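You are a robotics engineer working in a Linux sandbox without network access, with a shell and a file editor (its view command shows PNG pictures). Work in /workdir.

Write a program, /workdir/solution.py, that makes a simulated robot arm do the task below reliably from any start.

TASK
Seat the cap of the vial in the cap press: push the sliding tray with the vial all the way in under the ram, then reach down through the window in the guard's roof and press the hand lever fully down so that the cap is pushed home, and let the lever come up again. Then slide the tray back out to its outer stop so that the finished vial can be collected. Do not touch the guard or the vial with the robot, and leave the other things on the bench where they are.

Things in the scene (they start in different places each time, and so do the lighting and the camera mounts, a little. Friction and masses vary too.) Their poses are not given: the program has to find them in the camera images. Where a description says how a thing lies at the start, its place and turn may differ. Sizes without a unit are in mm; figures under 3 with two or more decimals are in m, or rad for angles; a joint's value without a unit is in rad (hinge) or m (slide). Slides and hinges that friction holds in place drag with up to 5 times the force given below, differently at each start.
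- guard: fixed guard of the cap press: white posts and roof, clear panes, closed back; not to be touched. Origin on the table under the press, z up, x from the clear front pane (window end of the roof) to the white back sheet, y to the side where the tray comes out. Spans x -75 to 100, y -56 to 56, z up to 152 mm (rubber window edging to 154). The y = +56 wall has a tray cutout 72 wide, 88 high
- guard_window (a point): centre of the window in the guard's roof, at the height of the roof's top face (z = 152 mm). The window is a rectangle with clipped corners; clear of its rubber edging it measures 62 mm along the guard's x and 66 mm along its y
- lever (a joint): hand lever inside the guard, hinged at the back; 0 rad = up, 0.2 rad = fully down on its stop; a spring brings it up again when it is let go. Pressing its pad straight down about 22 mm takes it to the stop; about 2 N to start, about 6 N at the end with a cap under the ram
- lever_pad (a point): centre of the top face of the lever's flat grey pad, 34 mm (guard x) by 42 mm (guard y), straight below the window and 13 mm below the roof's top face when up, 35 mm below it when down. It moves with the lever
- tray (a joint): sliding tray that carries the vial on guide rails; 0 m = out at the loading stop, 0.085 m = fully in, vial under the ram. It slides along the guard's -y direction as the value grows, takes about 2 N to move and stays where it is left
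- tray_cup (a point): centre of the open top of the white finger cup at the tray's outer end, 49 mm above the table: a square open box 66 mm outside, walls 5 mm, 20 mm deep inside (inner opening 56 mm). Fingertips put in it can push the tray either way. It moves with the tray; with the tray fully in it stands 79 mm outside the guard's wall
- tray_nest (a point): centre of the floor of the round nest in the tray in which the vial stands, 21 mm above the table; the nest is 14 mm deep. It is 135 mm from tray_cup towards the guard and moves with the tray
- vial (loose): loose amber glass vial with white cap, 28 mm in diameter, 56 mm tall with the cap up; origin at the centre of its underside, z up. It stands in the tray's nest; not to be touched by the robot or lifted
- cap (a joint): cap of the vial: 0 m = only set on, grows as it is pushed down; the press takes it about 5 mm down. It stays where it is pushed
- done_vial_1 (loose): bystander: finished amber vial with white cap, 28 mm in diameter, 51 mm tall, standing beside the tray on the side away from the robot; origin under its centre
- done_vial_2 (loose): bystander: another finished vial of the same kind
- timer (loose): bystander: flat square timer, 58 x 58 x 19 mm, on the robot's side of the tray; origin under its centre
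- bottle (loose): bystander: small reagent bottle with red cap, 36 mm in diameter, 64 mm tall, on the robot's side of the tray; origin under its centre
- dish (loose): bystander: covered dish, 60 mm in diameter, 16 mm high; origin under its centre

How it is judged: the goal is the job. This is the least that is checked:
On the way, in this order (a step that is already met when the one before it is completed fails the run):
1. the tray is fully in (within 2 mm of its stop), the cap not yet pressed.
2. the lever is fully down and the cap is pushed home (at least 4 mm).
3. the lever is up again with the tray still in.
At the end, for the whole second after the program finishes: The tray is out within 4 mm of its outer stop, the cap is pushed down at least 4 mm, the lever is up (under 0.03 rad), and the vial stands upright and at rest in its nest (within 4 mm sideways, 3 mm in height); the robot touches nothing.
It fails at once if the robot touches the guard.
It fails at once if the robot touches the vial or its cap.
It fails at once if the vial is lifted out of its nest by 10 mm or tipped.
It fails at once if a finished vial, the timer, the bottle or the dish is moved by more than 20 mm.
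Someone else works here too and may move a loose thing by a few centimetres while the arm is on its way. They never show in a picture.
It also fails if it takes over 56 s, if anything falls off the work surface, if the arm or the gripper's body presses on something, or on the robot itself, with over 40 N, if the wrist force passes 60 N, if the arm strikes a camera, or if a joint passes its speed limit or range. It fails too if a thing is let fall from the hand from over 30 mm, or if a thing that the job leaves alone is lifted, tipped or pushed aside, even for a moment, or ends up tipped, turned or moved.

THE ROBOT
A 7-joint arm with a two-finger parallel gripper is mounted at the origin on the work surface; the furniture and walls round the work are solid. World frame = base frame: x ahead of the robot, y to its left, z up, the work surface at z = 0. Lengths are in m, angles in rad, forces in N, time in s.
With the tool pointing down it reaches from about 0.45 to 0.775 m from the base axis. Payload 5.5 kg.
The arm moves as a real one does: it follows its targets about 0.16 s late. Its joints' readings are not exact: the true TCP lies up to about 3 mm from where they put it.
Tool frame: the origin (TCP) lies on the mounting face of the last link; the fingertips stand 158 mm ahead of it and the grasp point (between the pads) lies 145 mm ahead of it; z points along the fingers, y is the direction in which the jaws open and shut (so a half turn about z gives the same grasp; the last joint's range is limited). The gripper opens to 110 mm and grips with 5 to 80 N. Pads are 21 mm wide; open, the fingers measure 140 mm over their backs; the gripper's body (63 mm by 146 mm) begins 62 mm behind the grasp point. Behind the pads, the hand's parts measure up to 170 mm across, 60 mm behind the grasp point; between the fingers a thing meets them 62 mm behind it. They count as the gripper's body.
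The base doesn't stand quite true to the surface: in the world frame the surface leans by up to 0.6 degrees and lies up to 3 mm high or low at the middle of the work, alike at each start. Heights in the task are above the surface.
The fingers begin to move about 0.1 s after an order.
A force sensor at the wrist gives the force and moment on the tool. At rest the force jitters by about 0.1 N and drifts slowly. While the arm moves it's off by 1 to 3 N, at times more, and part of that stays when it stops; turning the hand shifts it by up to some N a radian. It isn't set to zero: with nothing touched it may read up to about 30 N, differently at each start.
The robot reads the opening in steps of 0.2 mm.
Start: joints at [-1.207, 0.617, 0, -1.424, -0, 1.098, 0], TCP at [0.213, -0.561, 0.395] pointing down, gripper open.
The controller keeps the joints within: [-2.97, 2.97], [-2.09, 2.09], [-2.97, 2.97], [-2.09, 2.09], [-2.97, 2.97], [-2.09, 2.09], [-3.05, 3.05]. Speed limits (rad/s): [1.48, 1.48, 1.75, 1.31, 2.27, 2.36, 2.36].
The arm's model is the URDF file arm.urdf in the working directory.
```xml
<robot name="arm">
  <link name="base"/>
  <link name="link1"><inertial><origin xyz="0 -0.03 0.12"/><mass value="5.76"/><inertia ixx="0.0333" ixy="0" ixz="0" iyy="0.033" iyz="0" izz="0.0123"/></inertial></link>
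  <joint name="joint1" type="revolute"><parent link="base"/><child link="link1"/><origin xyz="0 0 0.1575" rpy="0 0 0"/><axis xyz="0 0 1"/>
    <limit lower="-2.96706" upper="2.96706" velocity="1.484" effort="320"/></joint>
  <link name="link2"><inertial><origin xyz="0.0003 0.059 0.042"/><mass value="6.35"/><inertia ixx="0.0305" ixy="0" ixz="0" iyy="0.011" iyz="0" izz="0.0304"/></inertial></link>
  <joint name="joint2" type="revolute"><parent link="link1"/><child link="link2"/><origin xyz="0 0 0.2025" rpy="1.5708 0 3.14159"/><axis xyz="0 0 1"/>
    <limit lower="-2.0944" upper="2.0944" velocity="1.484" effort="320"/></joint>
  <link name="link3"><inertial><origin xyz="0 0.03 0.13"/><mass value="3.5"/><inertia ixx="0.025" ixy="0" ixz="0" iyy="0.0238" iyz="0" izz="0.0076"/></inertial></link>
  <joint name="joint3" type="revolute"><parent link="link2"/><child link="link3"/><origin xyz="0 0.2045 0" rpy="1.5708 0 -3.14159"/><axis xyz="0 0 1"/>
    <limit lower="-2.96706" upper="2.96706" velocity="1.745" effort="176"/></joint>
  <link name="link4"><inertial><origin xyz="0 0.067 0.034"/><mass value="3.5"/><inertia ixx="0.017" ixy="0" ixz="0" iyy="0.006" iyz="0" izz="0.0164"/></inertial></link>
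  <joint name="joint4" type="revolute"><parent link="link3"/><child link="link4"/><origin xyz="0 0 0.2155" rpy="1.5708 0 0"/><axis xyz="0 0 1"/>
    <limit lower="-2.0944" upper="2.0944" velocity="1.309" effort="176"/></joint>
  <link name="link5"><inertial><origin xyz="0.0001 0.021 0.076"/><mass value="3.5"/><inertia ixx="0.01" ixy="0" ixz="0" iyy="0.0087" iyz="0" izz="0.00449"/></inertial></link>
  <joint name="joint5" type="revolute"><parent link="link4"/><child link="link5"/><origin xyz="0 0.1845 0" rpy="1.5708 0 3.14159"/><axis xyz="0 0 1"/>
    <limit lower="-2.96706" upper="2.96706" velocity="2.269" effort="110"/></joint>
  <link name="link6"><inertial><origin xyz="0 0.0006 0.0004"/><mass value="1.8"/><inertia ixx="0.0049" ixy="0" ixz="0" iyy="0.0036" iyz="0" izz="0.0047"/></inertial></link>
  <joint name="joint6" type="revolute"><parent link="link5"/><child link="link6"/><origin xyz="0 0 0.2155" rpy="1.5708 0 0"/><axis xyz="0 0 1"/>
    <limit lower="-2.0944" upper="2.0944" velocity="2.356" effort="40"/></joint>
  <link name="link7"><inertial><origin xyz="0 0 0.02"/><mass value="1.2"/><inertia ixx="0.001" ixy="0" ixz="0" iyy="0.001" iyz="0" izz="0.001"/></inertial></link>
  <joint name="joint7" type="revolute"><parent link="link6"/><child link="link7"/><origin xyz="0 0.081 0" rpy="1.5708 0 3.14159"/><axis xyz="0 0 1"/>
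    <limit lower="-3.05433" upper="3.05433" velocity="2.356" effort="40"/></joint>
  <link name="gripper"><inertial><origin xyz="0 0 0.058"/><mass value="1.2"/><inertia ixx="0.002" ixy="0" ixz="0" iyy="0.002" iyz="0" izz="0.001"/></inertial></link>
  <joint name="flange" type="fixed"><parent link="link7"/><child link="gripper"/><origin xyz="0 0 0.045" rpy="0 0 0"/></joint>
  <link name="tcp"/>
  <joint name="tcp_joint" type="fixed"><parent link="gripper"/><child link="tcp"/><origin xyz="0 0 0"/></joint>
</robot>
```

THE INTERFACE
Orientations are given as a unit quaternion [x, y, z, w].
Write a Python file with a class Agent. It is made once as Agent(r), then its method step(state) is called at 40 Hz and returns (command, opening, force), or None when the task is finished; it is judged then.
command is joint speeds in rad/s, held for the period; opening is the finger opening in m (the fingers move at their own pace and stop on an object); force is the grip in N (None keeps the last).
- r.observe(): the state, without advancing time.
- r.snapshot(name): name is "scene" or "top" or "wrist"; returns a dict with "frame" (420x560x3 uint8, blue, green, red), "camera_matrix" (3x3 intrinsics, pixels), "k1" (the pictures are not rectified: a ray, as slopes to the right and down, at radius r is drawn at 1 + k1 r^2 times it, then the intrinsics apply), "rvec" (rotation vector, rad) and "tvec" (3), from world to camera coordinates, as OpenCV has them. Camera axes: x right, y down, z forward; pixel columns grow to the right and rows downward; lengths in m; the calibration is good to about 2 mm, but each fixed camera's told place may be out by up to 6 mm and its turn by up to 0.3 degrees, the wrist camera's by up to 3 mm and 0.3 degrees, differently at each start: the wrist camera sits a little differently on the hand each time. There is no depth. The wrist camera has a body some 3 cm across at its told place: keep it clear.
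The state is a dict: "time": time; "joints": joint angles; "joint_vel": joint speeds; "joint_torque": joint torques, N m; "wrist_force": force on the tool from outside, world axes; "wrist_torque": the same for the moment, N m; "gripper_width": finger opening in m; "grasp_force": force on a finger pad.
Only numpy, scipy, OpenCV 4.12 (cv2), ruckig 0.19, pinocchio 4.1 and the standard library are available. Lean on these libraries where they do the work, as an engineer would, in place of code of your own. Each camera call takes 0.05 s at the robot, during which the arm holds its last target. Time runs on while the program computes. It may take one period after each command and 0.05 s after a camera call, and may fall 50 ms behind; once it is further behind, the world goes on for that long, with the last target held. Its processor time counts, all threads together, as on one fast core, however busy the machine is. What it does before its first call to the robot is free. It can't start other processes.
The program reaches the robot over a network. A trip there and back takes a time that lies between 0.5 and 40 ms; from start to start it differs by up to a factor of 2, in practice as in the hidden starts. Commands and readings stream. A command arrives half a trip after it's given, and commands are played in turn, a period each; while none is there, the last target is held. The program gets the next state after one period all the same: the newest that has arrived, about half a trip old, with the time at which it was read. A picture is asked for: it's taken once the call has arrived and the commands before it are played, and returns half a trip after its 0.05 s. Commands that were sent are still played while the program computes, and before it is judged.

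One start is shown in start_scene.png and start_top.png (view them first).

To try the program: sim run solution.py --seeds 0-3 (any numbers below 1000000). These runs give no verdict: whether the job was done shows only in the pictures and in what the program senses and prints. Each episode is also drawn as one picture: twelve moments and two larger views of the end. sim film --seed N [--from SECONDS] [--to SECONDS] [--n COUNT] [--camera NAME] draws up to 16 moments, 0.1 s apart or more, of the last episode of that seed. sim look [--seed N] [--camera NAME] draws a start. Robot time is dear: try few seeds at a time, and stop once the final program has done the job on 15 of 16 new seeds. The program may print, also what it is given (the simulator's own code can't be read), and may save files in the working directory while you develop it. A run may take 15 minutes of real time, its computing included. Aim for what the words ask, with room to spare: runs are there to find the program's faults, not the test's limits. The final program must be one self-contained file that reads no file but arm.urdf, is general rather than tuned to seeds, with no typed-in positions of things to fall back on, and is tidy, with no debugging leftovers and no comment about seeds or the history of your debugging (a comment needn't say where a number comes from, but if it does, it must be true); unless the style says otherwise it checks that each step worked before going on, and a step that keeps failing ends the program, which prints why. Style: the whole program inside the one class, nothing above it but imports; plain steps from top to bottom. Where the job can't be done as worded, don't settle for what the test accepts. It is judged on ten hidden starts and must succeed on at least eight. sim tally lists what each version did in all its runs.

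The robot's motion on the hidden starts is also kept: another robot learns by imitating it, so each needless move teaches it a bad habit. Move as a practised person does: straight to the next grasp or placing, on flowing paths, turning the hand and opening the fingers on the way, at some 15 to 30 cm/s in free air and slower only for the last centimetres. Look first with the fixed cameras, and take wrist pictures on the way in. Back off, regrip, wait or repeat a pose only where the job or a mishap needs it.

View /workdir/start_scene.png

View /workdir/start_top.png

```bash
cd /workdir; ls -la; sim --help; nproc; python3 -V; python3 -c "import cv2,pinocchio,ruckig,scipy;print('ok')"
```

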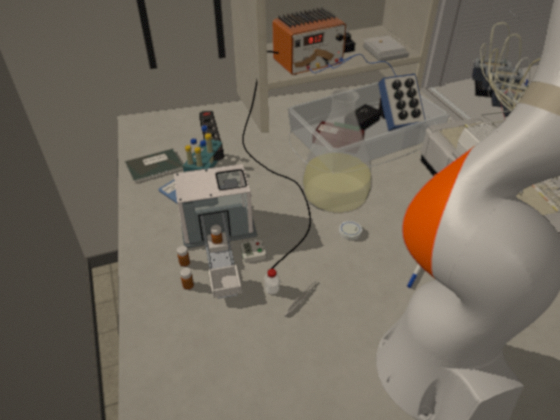

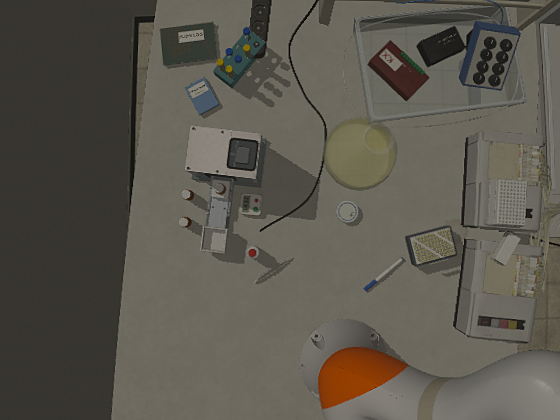

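```text
total 604
drwxr-xr-x  3 agent agent   4096 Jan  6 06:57 .
drwxr-xr-x 23 root  root    4096 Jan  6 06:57 ..
-rw-r--r--  1 agent agent   3282 Jan  1  1970 arm.urdf
drwxr-xr-x  2 agent agent   4096 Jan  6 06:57 pics
-rw-r--r--  1 agent agent 304794 Jan  1  1970 start_scene.png
-rw-r--r--  1 agent agent 292136 Jan  1  1970 start_top.png
usage: sim [-h] {run,look,film,tally} ...

positional arguments:
  {run,look,film,tally}

options:
  -h, --help            show this help message and exit
4
Python 3.13.15
ok
```

```bash
cd /workdir; for c in run look film tally; do sim $c --help; done; ls pics; sim look --seed 1 --camera top; sim look --seed 1 --camera wrist; sim look --seed 2; ls pics; python3 -c "
import cv2
for n in ['scene','top']:
    im=cv2.imread(f'start_{n}.png');print(im.shape)
    c=im[110:320,130:340] if n=='scene' else im[100:310,130:340]
    cv2.imwrite(f'/tmp/z_{n}.png',cv2.resize(c,None,fx=5,fy=5,interpolation=cv2.INTER_CUBIC))
"
```

View /tmp/z_top.png

View /tmp/z_scene.png

```text
usage: sim run [-h] [--seeds SEEDS] [--film] program

positional arguments:
  program

options:
  -h, --help     show this help message and exit
  --seeds SEEDS
  --film
usage: sim look [-h] [--seed SEED] [--camera CAMERA]

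options:
  -h, --help       show this help message and exit
  --seed SEED
  --camera CAMERA
usage: sim film [-h] [--seed SEED] [--from START] [--to STOP] [--n N]
                [--camera CAMERA]

options:
  -h, --help       show this help message and exit
  --seed SEED
  --from START
  --to STOP
  --n N
  --camera CAMERA
usage: sim tally [-h] [program]

positional arguments:
  program

options:
  -h, --help  show this help message and exit
picture: /workdir/pics/look_1.png
picture: /workdir/pics/look_2.png
picture: /workdir/pics/look_3.png
look_1.png
look_2.png
look_3.png
(420, 560, 3)
(420, 560, 3)
```

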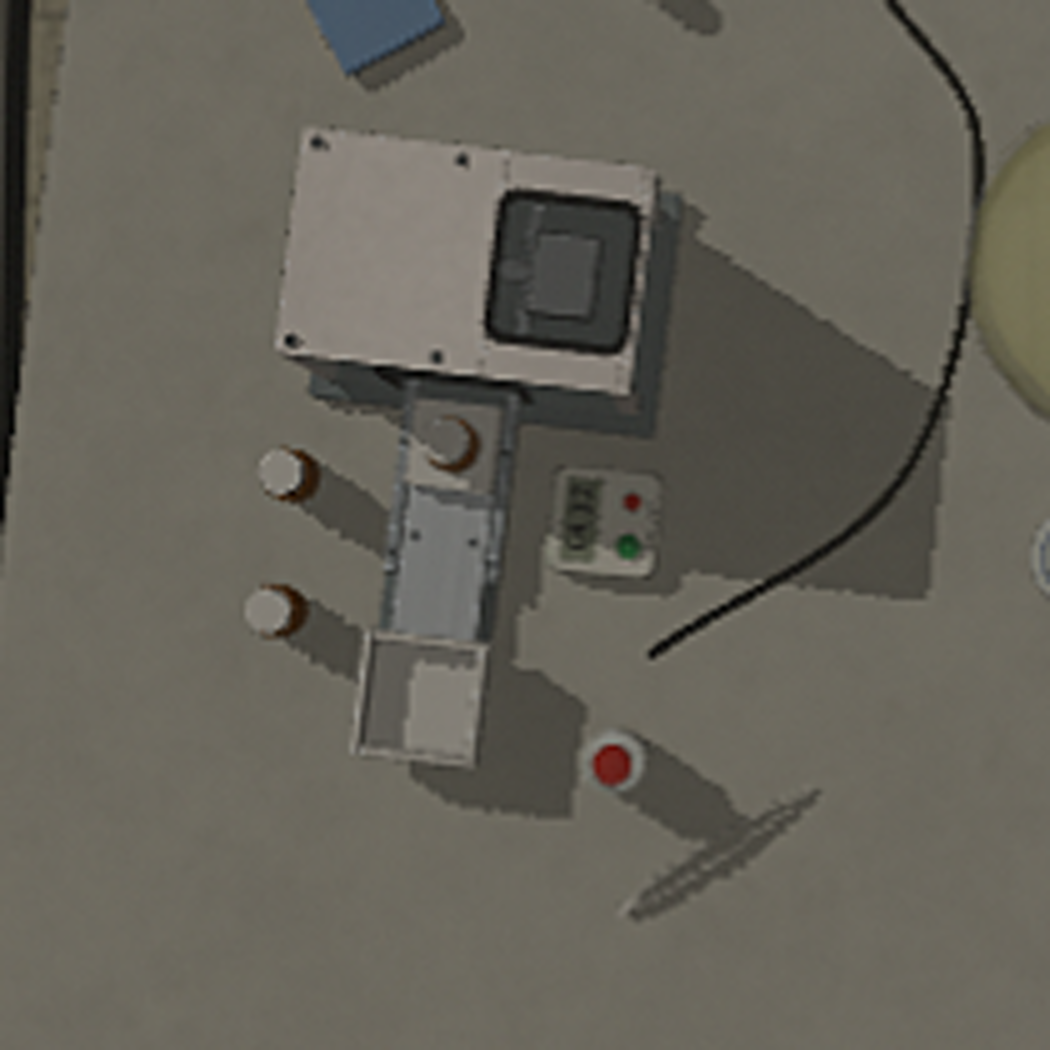

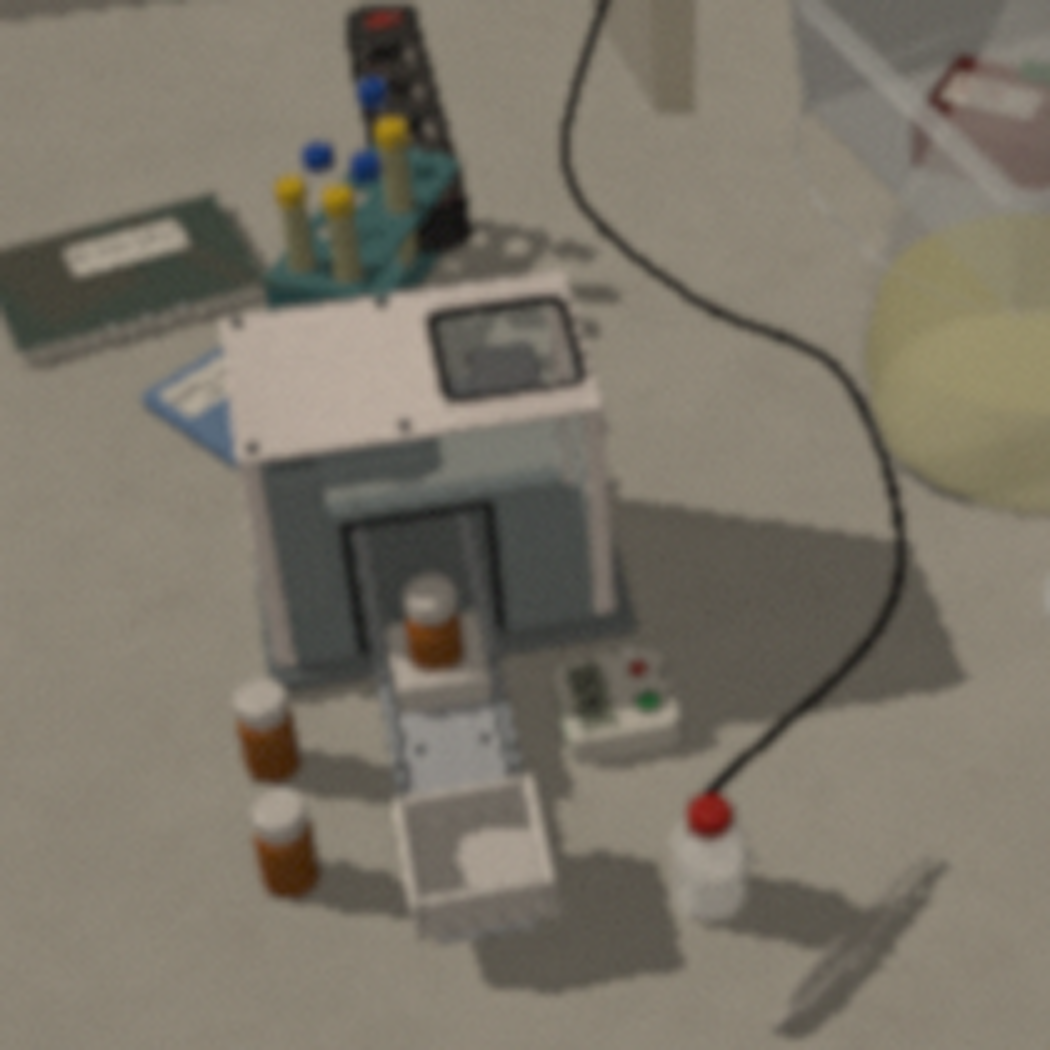

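View /workdir/pics/look_1.png

View /workdir/pics/look_2.png

View /workdir/pics/look_3.png

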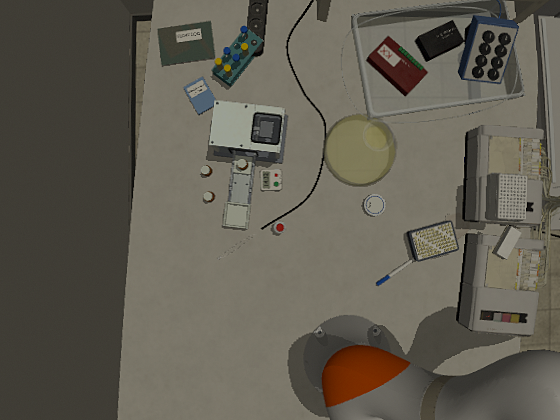

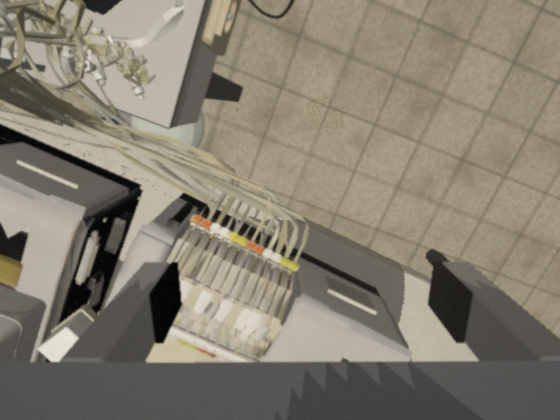

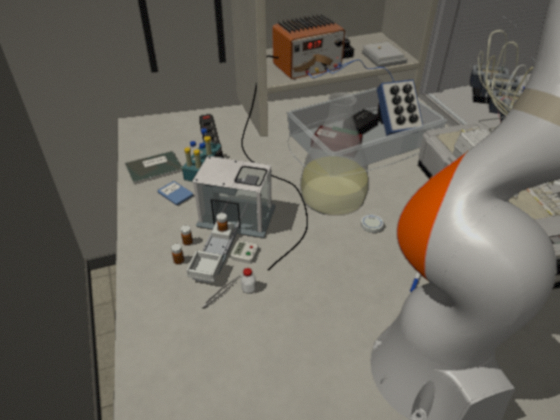

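```bash
cd /workdir; mkdir -p dev data; cat > dev/probe0.py <<'E'
import pickle, time, numpy as np
class Agent:
    def __init__(s,r): s.r=r
    def step(s,st):
        d={n:s.r.snapshot(n) for n in ('top','scene','wrist')}
        d['state']=st
        pickle.dump(d,open('/workdir/data/p0_%d.pkl'%(time.time()*1000),'wb'))
        return None
E
sim run dev/probe0.py --seeds 0-7; ls data; python3 -c "
import pickle,glob,cv2,numpy as np
np.set_printoptions(precision=4,suppress=True)
for f in sorted(glob.glob('data/p0*'))[:2]:
    d=pickle.load(open(f,'rb'));print(d['state'])
    for n in ('top','scene','wrist'):
        c=d[n];R=cv2.Rodrigues(np.array(c['rvec']))[0];print(n,c.keys(),c['camera_matrix'],c['k1'],-R.T@np.ravel(c['tvec']),R)
"; sim tally
```

```text
seed 0: ran (1.45 s)
  peaks (forces smoothed over 0.04 s; joint_speed as a share of its limit): {'wrist_N': 0.02, 'joint_speed': 0.0}
seed 1: ran (1.46 s)
  peaks (forces smoothed over 0.04 s; joint_speed as a share of its limit): {'wrist_N': 0.02, 'joint_speed': 0.0}
seed 2: ran (1.46 s)
  peaks (forces smoothed over 0.04 s; joint_speed as a share of its limit): {'wrist_N': 0.02, 'joint_speed': 0.0}
seed 3: ran (1.46 s)
  peaks (forces smoothed over 0.04 s; joint_speed as a share of its limit): {'wrist_N': 0.02, 'joint_speed': 0.0}
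seed 4: ran (1.45 s)
  peaks (forces smoothed over 0.04 s; joint_speed as a share of its limit): {'wrist_N': 0.02, 'joint_speed': 0.0}
seed 5: ran (1.45 s)
  peaks (forces smoothed over 0.04 s; joint_speed as a share of its limit): {'wrist_N': 0.02, 'joint_speed': 0.0}
seed 6: ran (1.45 s)
  peaks (forces smoothed over 0.04 s; joint_speed as a share of its limit): {'wrist_N': 0.02, 'joint_speed': 0.0}
seed 7: ran (1.45 s)
  peaks (forces smoothed over 0.04 s; joint_speed as a share of its limit): {'wrist_N': 0.02, 'joint_speed': 0.0}
8 run
p0_1799218705726.pkl
p0_1799218706261.pkl
p0_1799218706759.pkl
p0_1799218706763.pkl
p0_1799218709835.pkl
p0_1799218710519.pkl
p0_1799218710563.pkl
p0_1799218710809.pkl
{'time': 0.0, 'joints': array([-1.207 ,  0.6173,  0.    , -1.4244,  0.    ,  1.0983, -0.    ]), 'joint_vel': array([-0.0014, -0.0003,  0.0016,  0.0012,  0.0011,  0.0011,  0.0006]), 'joint_torque': array([  0.3547, -60.0839,  -0.2247,  24.866 ,  -0.5873,   0.0052,
         0.0387]), 'wrist_force': array([ 0.7422, -5.0069, -2.2355]), 'wrist_torque': array([-0.0568, -0.0198, -0.0026]), 'grasp_force': 0.0, 'gripper_width': 0.110547}
top dict_keys(['frame', 'camera_matrix', 'k1', 'rvec', 'tvec']) [[522.4067   0.     281.9713]
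 [  0.     522.4067 197.3974]
 [  0.       0.       1.    ]] -0.14326045575199903 [0.4116 0.1814 1.4232] [[-0.0193 -0.9998  0.0019]
 [-0.9996  0.0192 -0.0205]
 [ 0.0205 -0.0023 -0.9998]]
scene dict_keys(['frame', 'camera_matrix', 'k1', 'rvec', 'tvec']) [[488.9052   0.     281.6581]
 [  0.     488.9052 208.2982]
 [  0.       0.       1.    ]] 0.036557825628745114 [-0.3806  0.4867  0.9064] [[-0.3259 -0.9454 -0.0063]
 [-0.6226  0.2196 -0.7511]
 [ 0.7115 -0.2408 -0.6602]]
wrist dict_keys(['frame', 'camera_matrix', 'k1', 'rvec', 'tvec']) [[348.6778   0.     279.7569]
 [  0.     348.6778 209.4831]
 [  0.       0.       1.    ]] -0.009434427300885603 [ 0.2519 -0.6264  0.3736] [[-0.9344 -0.3563 -0.0012]
 [-0.3415  0.8945  0.2887]
 [-0.1018  0.2701 -0.9574]]
{'time': 0.0, 'joints': array([-1.207 ,  0.6173,  0.    , -1.4244, -0.    ,  1.0983,  0.    ]), 'joint_vel': array([ 0.001 ,  0.0004,  0.0008, -0.0015,  0.0009,  0.0003,  0.0001]), 'joint_torque': array([  0.3482, -60.1231,  -0.2886,  24.8147,  -0.6136,  -0.0083,
        -0.0068]), 'wrist_force': array([-0.2062, -1.8476, -7.4527]), 'wrist_torque': array([-0.0128,  0.1165, -0.0308]), 'grasp_force': 0.0, 'gripper_width': 0.110547}
top dict_keys(['frame', 'camera_matrix', 'k1', 'rvec', 'tvec']) [[522.4067   0.     281.9713]
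 [  0.     522.4067 197.3974]
 [  0.       0.       1.    ]] -0.14326045575199903 [0.3981 0.1738 1.4521] [[-0.0295 -0.9995 -0.0084]
 [-0.9987  0.0298 -0.0425]
 [ 0.0428  0.0071 -0.9991]]
scene dict_keys(['frame', 'camera_matrix', 'k1', 'rvec', 'tvec']) [[488.9052   0.     281.6581]
 [  0.     488.9052 208.2982]
 [  0.       0.       1.    ]] 0.036557825628745114 [-0.4013  0.468   0.9124] [[-0.3338 -0.9427 -0.0013]
 [-0.6269  0.223  -0.7465]
 [ 0.704  -0.2483 -0.6654]]
wrist dict_keys(['frame', 'camera_matrix', 'k1', 'rvec', 'tvec']) [[348.6778   0.     279.7569]
 [  0.     348.6778 209.4831]
 [  0.       0.       1.    ]] -0.009434427300885603 [ 0.2519 -0.6264  0.3736] [[-0.9344 -0.3563 -0.0012]
 [-0.3415  0.8945  0.2887]
 [-0.1018  0.2701 -0.9574]]
version 1, dev/probe0.py: 8 runs, on seeds 0-7; peak wrist force 0 N, highest fall 0 mm, largest shift of a thing to be left alone 0 mm
The program as it stands hasn't run.
```

```bash
cd /workdir; cat > dev/m.py <<'E'
import pickle,glob,cv2,numpy as np, pinocchio as pin
np.set_printoptions(precision=4,suppress=True)
D=[pickle.load(open(f,'rb')) for f in sorted(glob.glob('data/p0*'))]
def proj(c,P):
    return cv2.projectPoints(np.asarray(P,float).reshape(-1,3),np.array(c['rvec'],float),np.array(c['tvec'],float),np.array(c['camera_matrix']),np.array([c['k1'],0,0,0]))[0].reshape(-1,2)
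def ortho(c,z,x0,x1,y0,y1,res):
    xs=np.arange(x1,x0,-res);ys=np.arange(y1,y0,-res)
    X,Y=np.meshgrid(xs,ys,indexing='ij')
    uv=proj(c,np.stack([X,Y,0*X+z],-1)).reshape(X.shape+(2,)).astype(np.float32)
    return cv2.remap(c['frame'],uv[...,0],uv[...,1],cv2.INTER_CUBIC)
if __name__=='__main__':
    t=[ortho(d['top'],.152,.25,.7,.1,.5,.001) for d in D]
    cv2.imwrite('/tmp/a.png',np.vstack([np.hstack(t[:4]),np.hstack(t[4:])]))
    m=pin.buildModelFromUrdf('arm.urdf');da=m.createData()
    pin.framesForwardKinematics(m,da,D[0]['state']['joints']);T=da.oMf[m.getFrameId('tcp')]
    print(T)
    for d in D:
        c=d['wrist'];R=cv2.Rodrigues(np.array(c['rvec']))[0]
        print(T.rotation.T@(-R.T@np.ravel(c['tvec'])-T.translation))
    print(T.rotation.T@R.T)
    cv2.imwrite('/tmp/b.png',cv2.resize(D[0]['scene']['frame'],None,fx=2.5,fy=2.5,interpolation=cv2.INTER_CUBIC))
E
python3 dev/m.py
```

View /tmp/a.png

View /tmp/b.png

```bash
cd /workdir; ls pics; sim film --seed 0 --n 1
```

```text
  R =
  -0.355826    0.934552 0.000566714
   0.934551    0.355826 -0.00147971
-0.00158452 3.10378e-06   -0.999999
  p = 0.213414 -0.56052 0.395007

[-0.0752  0.0125  0.0215]
[-0.0752  0.0125  0.0215]
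[-0.0752  0.0125  0.0215]
[-0.0752  0.0125  0.0215]
[-0.0752  0.0125  0.0215]
[-0.0752  0.0125  0.0215]
[-0.0752  0.0125  0.0215]
[-0.0752  0.0125  0.0215]
[[-0.0005  0.957   0.2902]
 [-1.     -0.0009  0.001 ]
 [ 0.0012 -0.2902  0.957 ]]
```

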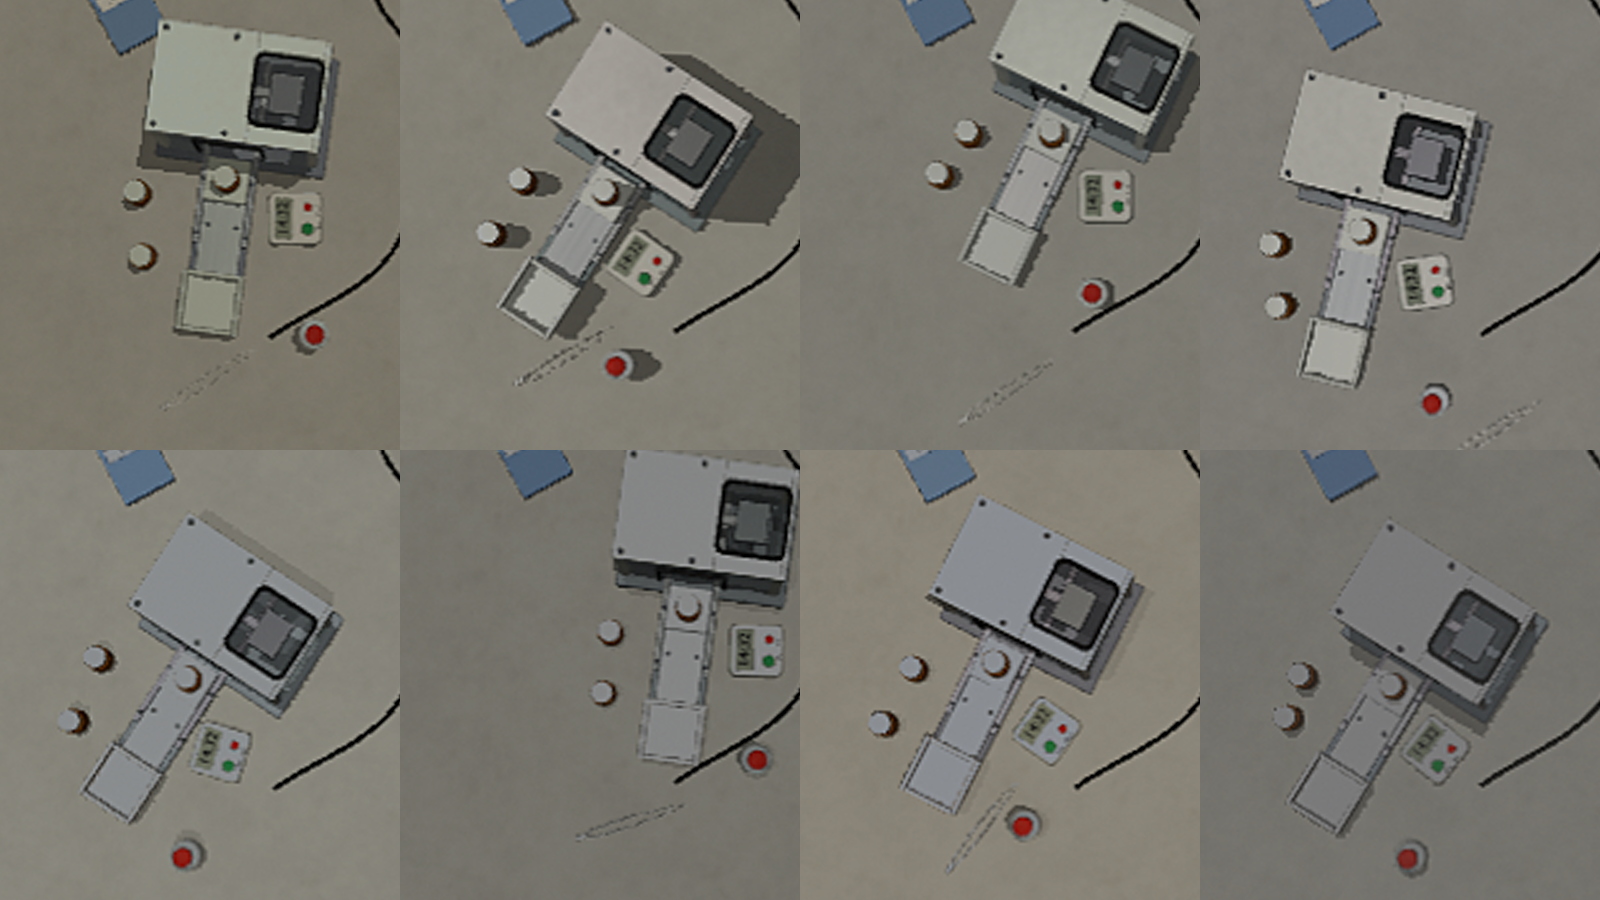

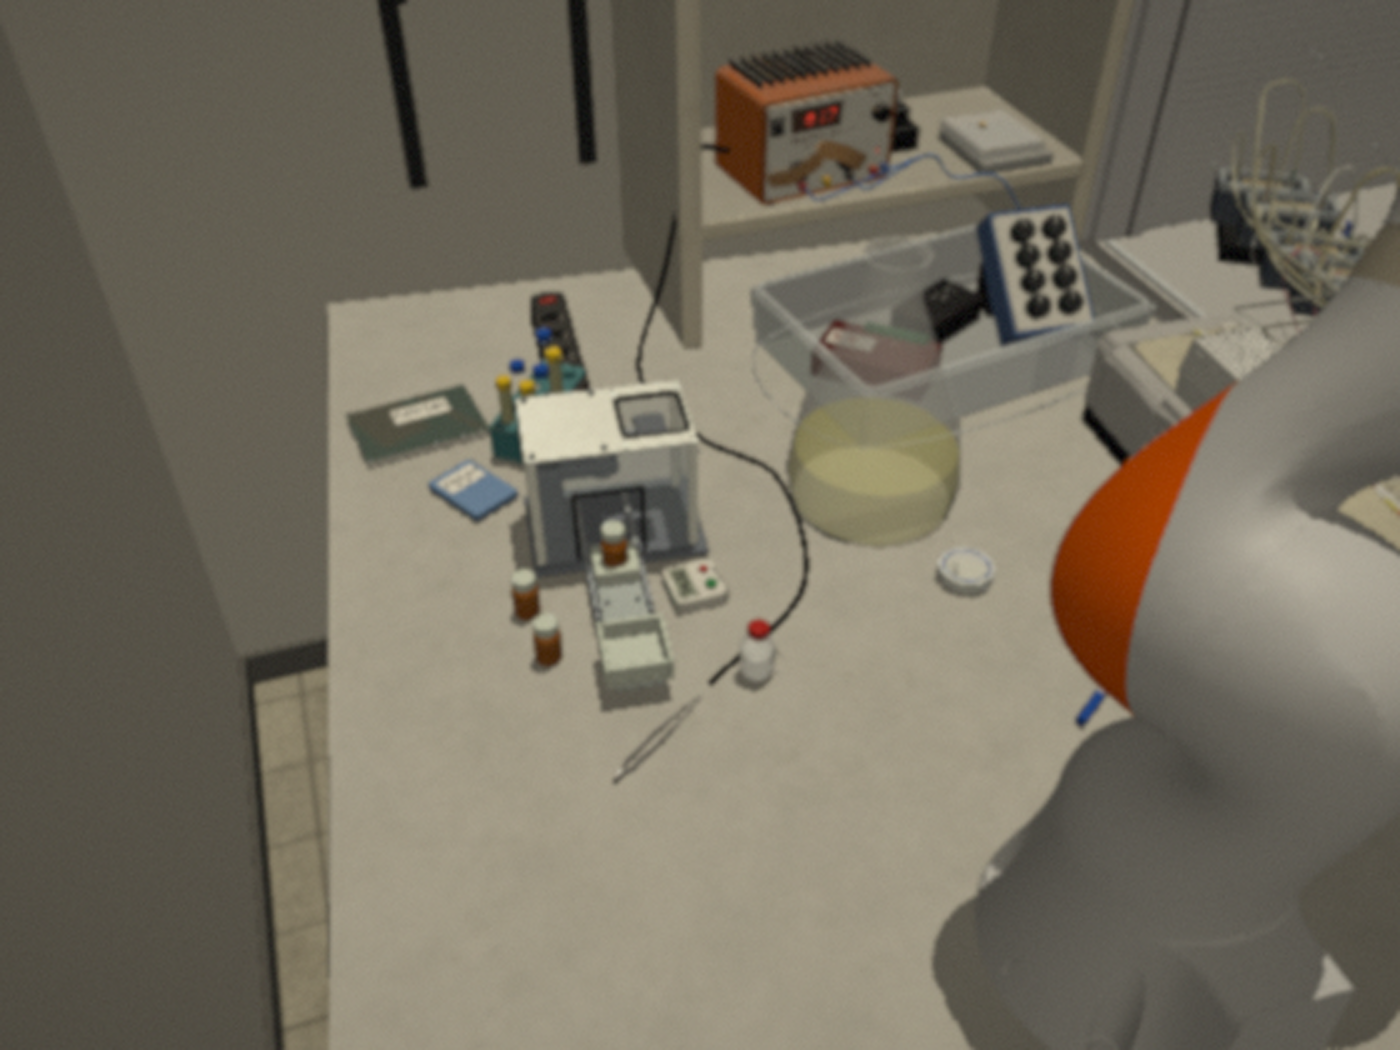

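```text
look_1.png
look_2.png
look_3.png
picture: /workdir/pics/part_0_0.png
```

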